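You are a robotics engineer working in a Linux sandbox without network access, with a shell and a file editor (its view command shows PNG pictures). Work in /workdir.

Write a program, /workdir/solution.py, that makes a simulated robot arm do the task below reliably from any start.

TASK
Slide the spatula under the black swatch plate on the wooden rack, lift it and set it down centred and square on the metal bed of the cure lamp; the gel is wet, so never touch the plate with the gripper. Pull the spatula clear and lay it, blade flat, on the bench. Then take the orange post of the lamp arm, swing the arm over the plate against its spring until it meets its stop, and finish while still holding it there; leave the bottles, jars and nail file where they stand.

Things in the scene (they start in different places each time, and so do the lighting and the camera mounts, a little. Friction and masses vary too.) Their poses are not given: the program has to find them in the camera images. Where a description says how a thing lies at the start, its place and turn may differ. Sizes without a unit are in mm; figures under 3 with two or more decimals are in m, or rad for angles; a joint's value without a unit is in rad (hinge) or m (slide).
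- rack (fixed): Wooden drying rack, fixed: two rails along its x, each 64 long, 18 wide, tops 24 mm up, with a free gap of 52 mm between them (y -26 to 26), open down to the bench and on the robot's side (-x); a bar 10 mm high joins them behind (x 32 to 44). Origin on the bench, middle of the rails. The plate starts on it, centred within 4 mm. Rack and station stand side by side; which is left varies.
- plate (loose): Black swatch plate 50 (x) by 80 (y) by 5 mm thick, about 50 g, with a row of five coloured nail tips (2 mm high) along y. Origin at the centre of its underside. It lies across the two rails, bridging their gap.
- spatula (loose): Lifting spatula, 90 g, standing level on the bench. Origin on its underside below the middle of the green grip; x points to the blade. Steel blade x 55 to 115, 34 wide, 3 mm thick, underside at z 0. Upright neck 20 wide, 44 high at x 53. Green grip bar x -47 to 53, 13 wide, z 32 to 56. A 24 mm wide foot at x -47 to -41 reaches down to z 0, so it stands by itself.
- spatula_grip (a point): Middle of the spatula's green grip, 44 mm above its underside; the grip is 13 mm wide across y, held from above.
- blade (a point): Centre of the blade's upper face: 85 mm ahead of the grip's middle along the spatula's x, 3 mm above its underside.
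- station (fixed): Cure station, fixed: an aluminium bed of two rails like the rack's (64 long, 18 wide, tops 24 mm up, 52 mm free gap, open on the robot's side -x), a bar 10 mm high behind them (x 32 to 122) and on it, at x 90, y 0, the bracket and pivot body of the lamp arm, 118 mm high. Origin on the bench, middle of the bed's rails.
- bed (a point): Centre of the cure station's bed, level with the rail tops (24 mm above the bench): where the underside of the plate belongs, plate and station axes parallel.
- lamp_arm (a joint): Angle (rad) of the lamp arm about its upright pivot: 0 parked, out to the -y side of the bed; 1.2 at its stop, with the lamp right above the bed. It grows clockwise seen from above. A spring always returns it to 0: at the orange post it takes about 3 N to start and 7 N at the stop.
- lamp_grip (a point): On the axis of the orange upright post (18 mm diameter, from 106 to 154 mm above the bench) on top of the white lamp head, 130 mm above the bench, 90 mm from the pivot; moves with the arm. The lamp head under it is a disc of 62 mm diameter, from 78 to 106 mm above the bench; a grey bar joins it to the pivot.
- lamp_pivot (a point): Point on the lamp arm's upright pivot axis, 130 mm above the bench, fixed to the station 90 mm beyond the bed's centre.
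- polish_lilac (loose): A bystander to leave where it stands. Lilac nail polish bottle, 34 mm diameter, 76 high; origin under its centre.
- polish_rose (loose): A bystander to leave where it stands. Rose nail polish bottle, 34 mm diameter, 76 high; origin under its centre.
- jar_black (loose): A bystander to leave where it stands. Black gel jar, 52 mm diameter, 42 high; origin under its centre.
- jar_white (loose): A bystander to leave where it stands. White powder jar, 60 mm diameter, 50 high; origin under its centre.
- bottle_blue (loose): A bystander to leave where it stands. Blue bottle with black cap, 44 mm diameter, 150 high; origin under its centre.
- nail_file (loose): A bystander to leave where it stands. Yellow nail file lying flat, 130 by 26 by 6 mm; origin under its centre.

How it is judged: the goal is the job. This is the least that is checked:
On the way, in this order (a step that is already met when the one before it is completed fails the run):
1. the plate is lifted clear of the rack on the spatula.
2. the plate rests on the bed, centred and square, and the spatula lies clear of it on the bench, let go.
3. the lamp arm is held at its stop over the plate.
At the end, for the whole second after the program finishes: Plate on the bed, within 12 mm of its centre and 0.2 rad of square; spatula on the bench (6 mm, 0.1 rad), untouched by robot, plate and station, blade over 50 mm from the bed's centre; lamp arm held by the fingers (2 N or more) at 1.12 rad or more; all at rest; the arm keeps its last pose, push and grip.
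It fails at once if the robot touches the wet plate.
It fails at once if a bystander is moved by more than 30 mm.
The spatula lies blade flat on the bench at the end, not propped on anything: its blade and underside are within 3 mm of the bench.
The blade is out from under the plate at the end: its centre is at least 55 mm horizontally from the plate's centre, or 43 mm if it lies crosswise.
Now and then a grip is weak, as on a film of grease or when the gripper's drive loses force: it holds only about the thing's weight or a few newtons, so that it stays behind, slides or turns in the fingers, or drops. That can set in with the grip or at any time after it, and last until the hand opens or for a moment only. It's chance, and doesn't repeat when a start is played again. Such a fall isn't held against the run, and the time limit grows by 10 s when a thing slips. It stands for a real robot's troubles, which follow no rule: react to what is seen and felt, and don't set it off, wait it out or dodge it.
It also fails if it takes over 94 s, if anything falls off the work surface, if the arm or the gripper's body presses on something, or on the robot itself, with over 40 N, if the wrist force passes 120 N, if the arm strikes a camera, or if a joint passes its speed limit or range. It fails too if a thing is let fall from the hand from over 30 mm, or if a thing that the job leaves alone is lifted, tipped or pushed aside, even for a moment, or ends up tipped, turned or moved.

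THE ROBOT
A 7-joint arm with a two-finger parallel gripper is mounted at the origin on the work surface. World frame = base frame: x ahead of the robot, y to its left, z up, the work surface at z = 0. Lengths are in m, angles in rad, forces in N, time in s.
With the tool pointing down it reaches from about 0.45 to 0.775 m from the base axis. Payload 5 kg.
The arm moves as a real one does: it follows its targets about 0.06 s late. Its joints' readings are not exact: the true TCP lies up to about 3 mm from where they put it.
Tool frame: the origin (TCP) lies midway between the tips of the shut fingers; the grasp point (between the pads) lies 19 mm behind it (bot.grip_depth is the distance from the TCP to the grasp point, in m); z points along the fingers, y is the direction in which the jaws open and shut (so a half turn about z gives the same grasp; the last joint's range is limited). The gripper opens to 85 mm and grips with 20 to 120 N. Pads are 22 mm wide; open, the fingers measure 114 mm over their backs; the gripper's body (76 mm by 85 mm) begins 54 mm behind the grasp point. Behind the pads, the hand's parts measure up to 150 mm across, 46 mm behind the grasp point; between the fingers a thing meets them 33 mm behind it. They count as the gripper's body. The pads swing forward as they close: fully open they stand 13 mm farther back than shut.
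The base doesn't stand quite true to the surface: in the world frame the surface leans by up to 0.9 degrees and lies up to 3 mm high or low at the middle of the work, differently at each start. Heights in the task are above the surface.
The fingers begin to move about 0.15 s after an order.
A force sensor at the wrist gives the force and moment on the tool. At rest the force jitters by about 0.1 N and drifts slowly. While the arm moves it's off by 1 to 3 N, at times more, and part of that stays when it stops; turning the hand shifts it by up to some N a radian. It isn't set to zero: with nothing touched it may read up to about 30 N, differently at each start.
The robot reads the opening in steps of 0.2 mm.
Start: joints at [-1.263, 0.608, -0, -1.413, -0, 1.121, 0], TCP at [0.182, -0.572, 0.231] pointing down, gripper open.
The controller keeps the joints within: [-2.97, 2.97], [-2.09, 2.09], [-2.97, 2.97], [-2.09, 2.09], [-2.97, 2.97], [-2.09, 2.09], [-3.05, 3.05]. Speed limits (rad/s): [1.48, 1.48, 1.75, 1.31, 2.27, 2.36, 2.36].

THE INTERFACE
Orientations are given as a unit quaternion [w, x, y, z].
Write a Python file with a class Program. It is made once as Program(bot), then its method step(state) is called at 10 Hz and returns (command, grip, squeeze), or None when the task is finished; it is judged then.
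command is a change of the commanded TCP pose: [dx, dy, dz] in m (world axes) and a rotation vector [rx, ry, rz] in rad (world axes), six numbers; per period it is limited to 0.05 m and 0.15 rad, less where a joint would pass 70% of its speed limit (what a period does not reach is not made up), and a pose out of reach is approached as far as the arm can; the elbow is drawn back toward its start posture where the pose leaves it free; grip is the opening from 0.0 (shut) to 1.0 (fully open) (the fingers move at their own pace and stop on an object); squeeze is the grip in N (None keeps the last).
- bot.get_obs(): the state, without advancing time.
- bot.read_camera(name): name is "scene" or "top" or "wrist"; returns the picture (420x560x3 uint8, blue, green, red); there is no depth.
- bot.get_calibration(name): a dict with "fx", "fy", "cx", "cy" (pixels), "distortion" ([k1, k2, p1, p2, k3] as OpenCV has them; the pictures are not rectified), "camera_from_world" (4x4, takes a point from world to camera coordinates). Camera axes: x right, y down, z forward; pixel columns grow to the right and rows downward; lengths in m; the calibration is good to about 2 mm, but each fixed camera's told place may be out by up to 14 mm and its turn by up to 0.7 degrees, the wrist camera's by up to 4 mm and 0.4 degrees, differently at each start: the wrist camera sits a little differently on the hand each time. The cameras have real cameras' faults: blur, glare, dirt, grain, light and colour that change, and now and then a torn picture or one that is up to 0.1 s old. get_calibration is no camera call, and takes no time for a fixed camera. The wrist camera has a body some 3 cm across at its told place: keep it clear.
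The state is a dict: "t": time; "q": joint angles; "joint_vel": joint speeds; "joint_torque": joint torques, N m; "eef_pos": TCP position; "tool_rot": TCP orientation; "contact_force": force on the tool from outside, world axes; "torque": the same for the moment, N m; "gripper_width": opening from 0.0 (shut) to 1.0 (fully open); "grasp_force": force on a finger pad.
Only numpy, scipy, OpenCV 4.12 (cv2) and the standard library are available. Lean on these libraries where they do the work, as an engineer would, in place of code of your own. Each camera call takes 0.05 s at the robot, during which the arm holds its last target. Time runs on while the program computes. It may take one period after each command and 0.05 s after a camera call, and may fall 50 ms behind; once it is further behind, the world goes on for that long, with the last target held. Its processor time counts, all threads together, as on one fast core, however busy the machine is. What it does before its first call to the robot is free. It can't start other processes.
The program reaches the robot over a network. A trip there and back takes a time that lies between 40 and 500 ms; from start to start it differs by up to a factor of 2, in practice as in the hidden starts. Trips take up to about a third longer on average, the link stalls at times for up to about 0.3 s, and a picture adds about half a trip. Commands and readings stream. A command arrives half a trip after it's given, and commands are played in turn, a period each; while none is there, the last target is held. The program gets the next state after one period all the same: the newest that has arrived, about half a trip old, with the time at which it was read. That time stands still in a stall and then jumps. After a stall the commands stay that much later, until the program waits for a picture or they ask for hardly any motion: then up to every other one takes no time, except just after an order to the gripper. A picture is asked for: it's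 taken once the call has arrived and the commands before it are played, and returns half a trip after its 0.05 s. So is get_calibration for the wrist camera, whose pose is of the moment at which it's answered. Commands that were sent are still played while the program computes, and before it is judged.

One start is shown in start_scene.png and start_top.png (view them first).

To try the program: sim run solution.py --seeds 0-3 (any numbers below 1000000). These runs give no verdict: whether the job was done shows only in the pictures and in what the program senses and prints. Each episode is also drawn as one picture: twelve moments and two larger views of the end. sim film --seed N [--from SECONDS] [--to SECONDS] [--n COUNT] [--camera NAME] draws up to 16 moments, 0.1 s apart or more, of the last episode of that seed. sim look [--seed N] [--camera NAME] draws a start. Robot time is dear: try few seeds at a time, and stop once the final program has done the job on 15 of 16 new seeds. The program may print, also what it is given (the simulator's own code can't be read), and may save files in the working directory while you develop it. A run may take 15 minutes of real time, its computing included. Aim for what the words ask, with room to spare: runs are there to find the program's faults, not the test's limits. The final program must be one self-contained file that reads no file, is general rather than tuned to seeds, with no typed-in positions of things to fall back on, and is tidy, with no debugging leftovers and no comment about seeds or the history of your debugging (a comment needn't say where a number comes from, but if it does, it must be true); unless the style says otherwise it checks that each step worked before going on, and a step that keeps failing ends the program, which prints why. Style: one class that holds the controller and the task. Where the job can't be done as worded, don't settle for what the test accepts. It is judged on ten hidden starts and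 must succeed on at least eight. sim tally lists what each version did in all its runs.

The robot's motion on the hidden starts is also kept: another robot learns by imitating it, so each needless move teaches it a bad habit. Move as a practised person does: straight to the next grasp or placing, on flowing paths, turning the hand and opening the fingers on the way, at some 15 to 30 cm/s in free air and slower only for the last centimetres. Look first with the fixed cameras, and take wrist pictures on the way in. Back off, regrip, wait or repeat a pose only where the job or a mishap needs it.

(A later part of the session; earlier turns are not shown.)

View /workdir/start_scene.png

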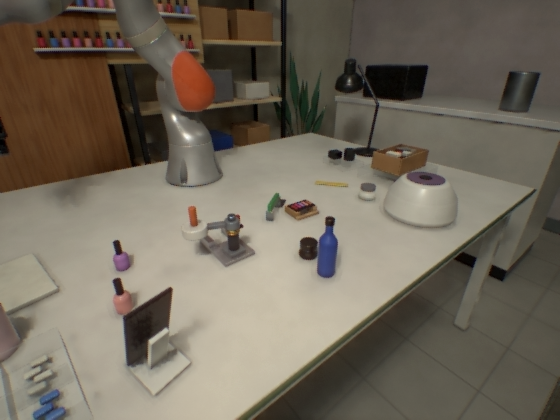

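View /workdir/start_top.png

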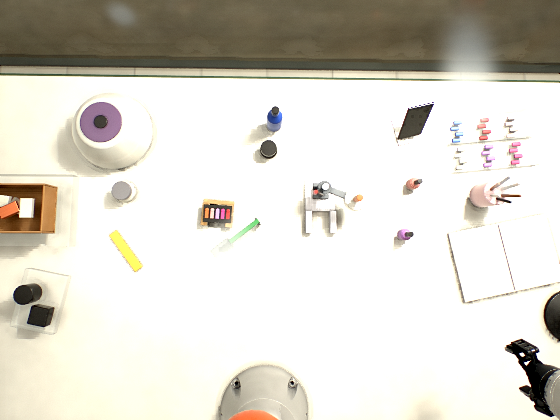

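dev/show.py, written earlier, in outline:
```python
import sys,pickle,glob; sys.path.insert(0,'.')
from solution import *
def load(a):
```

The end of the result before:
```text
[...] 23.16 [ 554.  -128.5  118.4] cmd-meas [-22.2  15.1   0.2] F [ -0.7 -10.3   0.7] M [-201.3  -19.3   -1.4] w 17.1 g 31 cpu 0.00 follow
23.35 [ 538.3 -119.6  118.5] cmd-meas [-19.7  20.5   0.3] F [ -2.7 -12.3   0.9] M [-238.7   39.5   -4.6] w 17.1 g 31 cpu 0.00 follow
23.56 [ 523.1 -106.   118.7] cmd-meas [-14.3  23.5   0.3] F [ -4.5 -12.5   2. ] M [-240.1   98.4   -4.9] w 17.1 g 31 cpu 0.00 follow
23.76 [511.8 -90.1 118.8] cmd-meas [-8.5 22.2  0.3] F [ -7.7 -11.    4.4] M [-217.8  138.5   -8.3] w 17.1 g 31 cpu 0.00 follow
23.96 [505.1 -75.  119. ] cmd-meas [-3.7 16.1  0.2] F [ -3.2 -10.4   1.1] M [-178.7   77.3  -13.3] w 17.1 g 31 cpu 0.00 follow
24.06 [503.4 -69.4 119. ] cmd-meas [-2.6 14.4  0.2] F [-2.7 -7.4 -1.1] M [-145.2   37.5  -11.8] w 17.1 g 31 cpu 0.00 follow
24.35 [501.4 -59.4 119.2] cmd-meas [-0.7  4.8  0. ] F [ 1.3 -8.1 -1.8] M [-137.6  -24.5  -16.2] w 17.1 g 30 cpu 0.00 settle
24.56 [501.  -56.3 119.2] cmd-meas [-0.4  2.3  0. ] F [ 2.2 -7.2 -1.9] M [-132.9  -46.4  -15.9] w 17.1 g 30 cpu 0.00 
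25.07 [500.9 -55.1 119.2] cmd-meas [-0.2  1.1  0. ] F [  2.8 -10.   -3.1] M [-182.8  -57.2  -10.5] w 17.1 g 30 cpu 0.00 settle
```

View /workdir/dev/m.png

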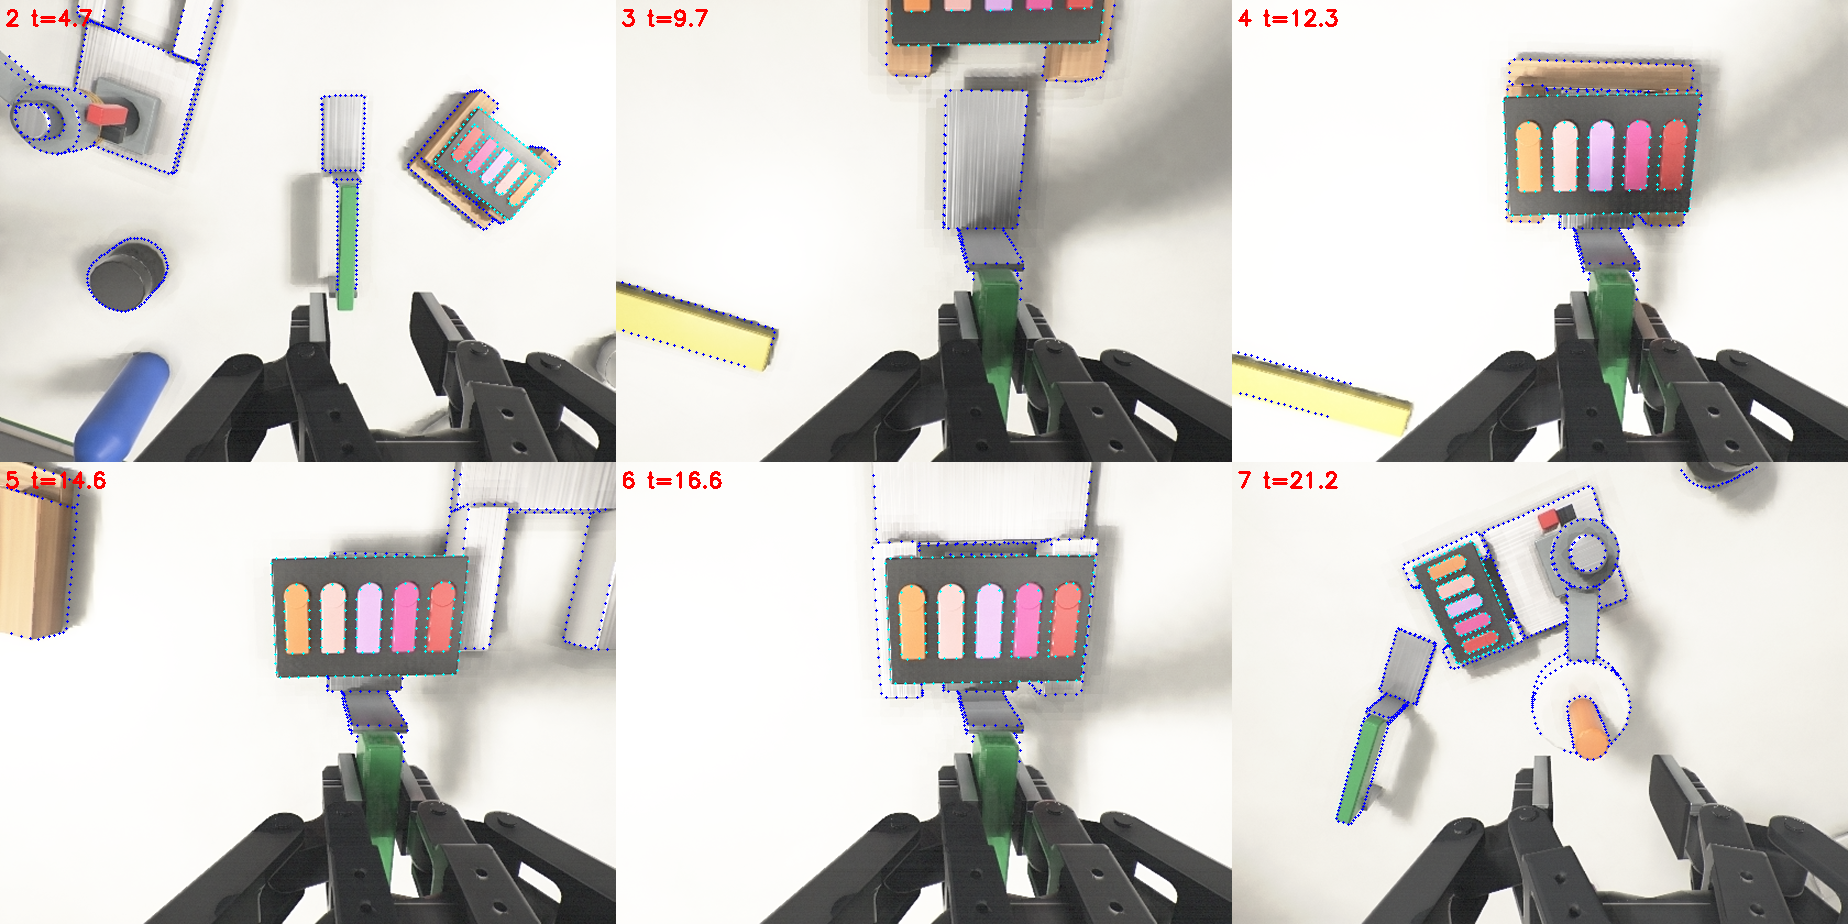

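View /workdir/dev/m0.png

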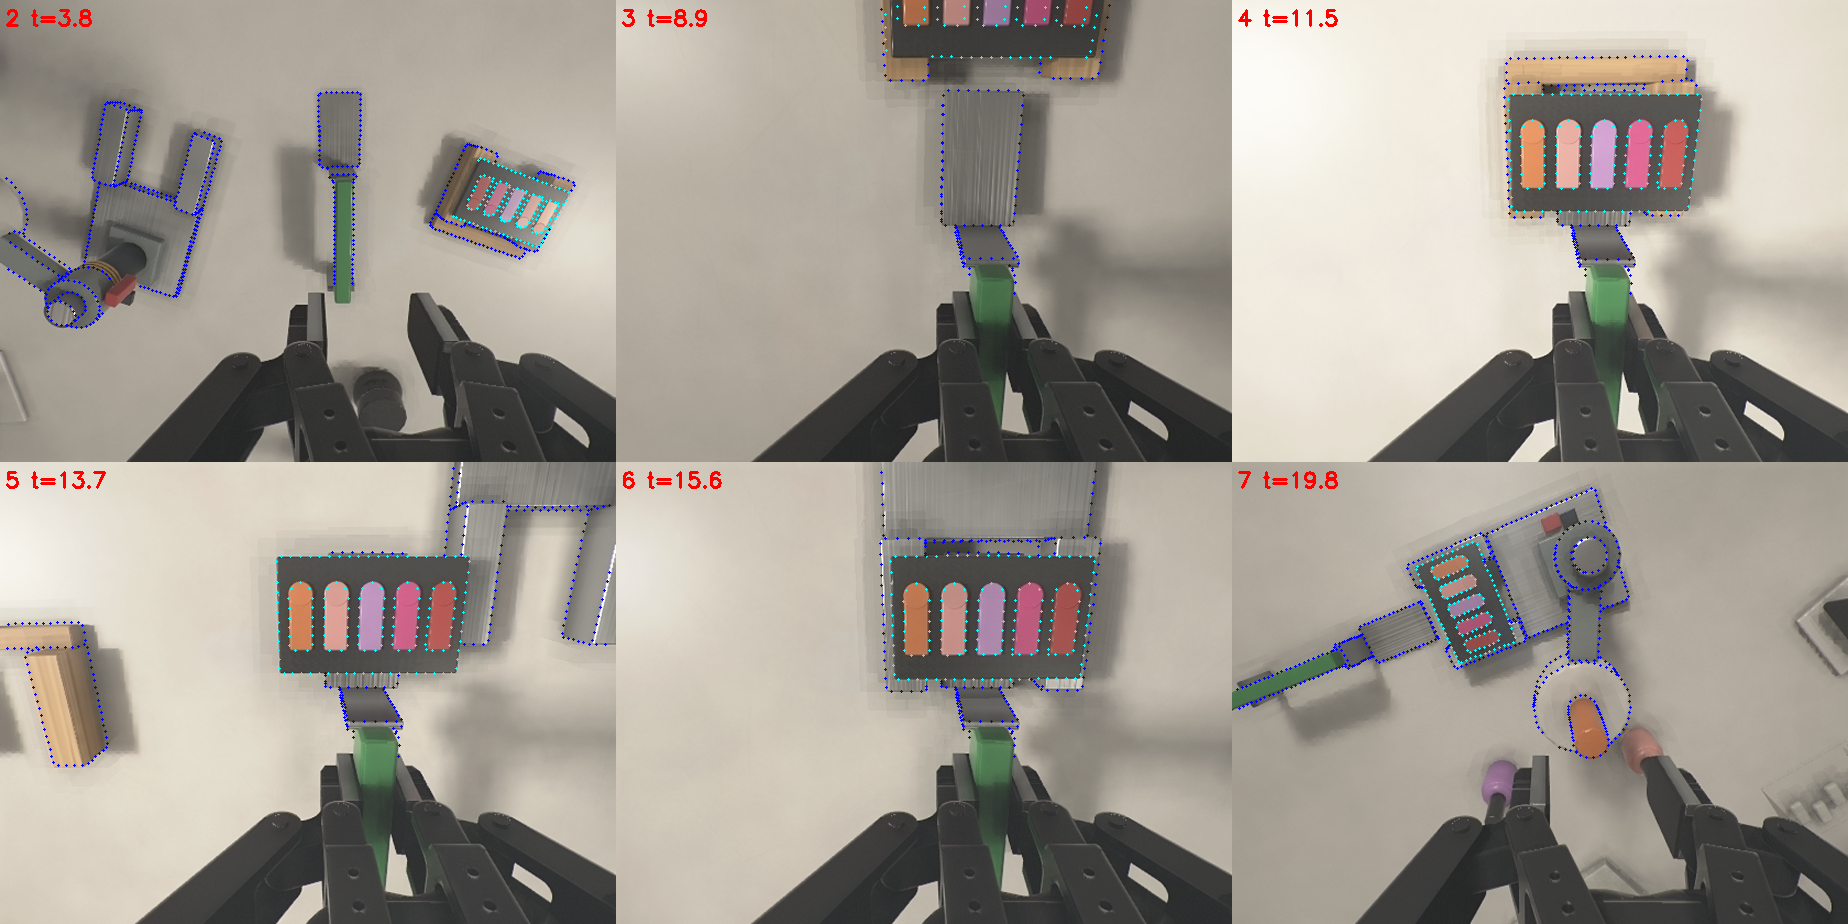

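```bash
cd /workdir; cat > dev/dbg.py <<'E'
import sys; sys.path.insert(0,'dev')
from show import *
log,fits=load(sys.argv[1]);i=int(sys.argv[2]);name=sys.argv[3]
pics=[(l[1][0],l[2]) for l in log if l[0]=='read_camera'];cal={l[1][0]:l[2] for l in log[::-1] if l[0]=='get_calibration'}
c,im=pics[i];v=make_view(c,im,cal[c]);ims=[]
for f in fits:
    p=Program(None);p.restore(f[5]);p.state=f[6]
    if f[1]=='wrist': print(f[0]-1,f[2],round(f[4],2),'rack',key_of(p.pose('rack'))*1000,'pl/rack',key_of(p.pose('plate','rack'))[[0,1,5]]*1000,'cam',key_of(p.local['wrist'])*1000,'sp',key_of(p.local['spatula'])[[0,2,4]]*1000)
    if f[0]==i+1:
        o=overlay(p,v,im,4);u=project(v,p.pose(name,c),np.zeros((1,3)))[0][0]*4;x=int(np.clip(u[0]-450,0,2240-900));y=int(np.clip(u[1]-300,0,1680-600));ims.append(o[y:y+600,x:x+900])
while len(ims)%2: ims.append(ims[0]*0)
cv2.imwrite('dev/m.png',np.vstack([np.hstack(ims[r:r+2]) for r in range(0,len(ims),2)]))
E
python3 dev/dbg.py 16092 3 plate
```

View /workdir/dev/m.png

```text
2 plate 0.68 rack [ 510.2   54.    -1.2   -1.6   -2.2 -167.8] pl/rack [ 0.7  0.3 -4.9] cam [   78.5    22.7   144.4  2825.7     0.2 -1571.7] sp [-38.   0.  -0.]
2 rack 0.75 rack [ 509.7   54.3   -1.4   -1.8   -4.  -163.7] pl/rack [ 1.2  0.2 -8.7] cam [   78.5    22.7   144.4  2826.      0.1 -1571.8] sp [-38.1   0.   -0. ]
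2 station 0.8 rack [ 509.7   54.4   -1.9    4.9   -5.3 -163.6] pl/rack [ 1.2  0.5 -8.2] cam [   78.5    22.6   145.2  2826.3     1.6 -1571.3] sp [-38.4   0.   -0. ]
2 spatula 0.79 rack [ 510.    54.3   -1.6    6.8   -3.6 -163.6] pl/rack [ 1.1  0.4 -8.2] cam [   78.3    22.6   145.2  2826.2     1.8 -1571.8] sp [-37.7  -0.    0. ]
3 spatula 0.82 rack [ 509.7   53.3   -1.7    6.    -2.9 -162.9] pl/rack [ 1.1  0.4 -8.2] cam [   78.3    23.3   145.3  2826.6     2.6 -1571.2] sp [-29.1 -27.4  -1.9]
3 plate 0.53 rack [ 505.3   54.1   -1.3    7.3   -1.  -163.4] pl/rack [ 1.1  0.5 -9.2] cam [   82.1    23.3   145.5  2828.4     0.  -1571.5] sp [-25.  -27.2  -3.5]
3 rack 0.93 rack [ 504.8   52.5   -1.     6.4   -1.1 -157.5] pl/rack [  1.5   2.1 -17.4] cam [   82.3    23.2   145.4  2828.2     1.7 -1571.4] sp [-24.8 -27.2  -2.7]
4 spatula 0.79 rack [ 504.9   52.4   -1.     6.2   -0.3 -158. ] pl/rack [  1.4   2.1 -17.4] cam [   82.5    23.1   145.5  2827.9     2.  -1571.9] sp [-24.8 -27.3  -5.6]
4 plate 0.85 rack [ 504.8   52.    -1.1    5.9   -0.4 -158.7] pl/rack [  1.    0.8 -13.5] cam [   82.6    23.1   145.4  2828.1     2.8 -1572.5] sp [-24.6 -27.4  -5.2]
5 spatula 0.79 rack [ 504.8   51.9   -1.     5.7    0.2 -158.9] pl/rack [  49.  -196.7  -20.3] cam [   82.7    23.    145.5  2827.9     3.1 -1572.7] sp [-24.6 -27.5  -7.7]
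5 plate 0.87 rack [ 504.8   51.9   -1.1    5.6    0.1 -158.9] pl/rack [  49.  -196.7  -20. ] cam [   82.7    23.    145.5  2827.9     3.2 -1572.7] sp [-24.6 -27.5  -7.2]
5 station 0.82 rack [ 504.8   52.1   -1.     4.5    0.  -157.2] pl/rack [  48.  -197.4  -20.2] cam [   82.4    22.8   145.7  2827.9     4.2 -1571.1] sp [-24.9 -27.3  -7.2]
6 spatula 0.73 rack [ 504.8   52.1   -1.     4.4    0.6 -157.4] pl/rack [  62.7 -285.1  -23.5] cam [   82.4    22.8   145.8  2827.7     4.5 -1571.3] sp [-24.9 -27.4  -9.3]
6 plate 0.85 rack [ 504.8   52.1   -1.     5.3    1.2 -157.6] pl/rack [  62.7 -285.2  -23.2] cam [   82.5    22.8   145.9  2827.8     4.4 -1571.5] sp [-24.9 -27.4  -9.8]
6 station 0.71 rack [ 504.8   52.1   -1.     5.9    0.4 -157.5] pl/rack [  62.7 -285.5  -23.5] cam [   82.4    22.8   145.8  2827.8     4.1 -1571.4] sp [-24.9 -27.4  -9.5]
7 station 0.71 rack [ 504.8   52.2   -1.     6.3    0.  -156.6] pl/rack [  62.7 -285.6  -23.4] cam [   82.7    22.9   145.7  2826.6     4.3 -1570.6] sp [-232.4    0.     0. ]
7 plate 0.96 rack [ 504.8   52.2   -0.9    6.4    0.5 -156.6] pl/rack [  62.7 -285.5  -23.1] cam [   82.6    22.9   145.7  2826.7     4.2 -1570.6] sp [-232.4    0.     0. ]
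7 spatula 0.93 rack [ 504.8   52.2   -1.     6.5    0.1 -156.5] pl/rack [  62.6 -285.6  -23. ] cam [   82.7    22.9   145.7  2826.4     4.3 -1570.5] sp [-231.6   -0.     0.1]
```

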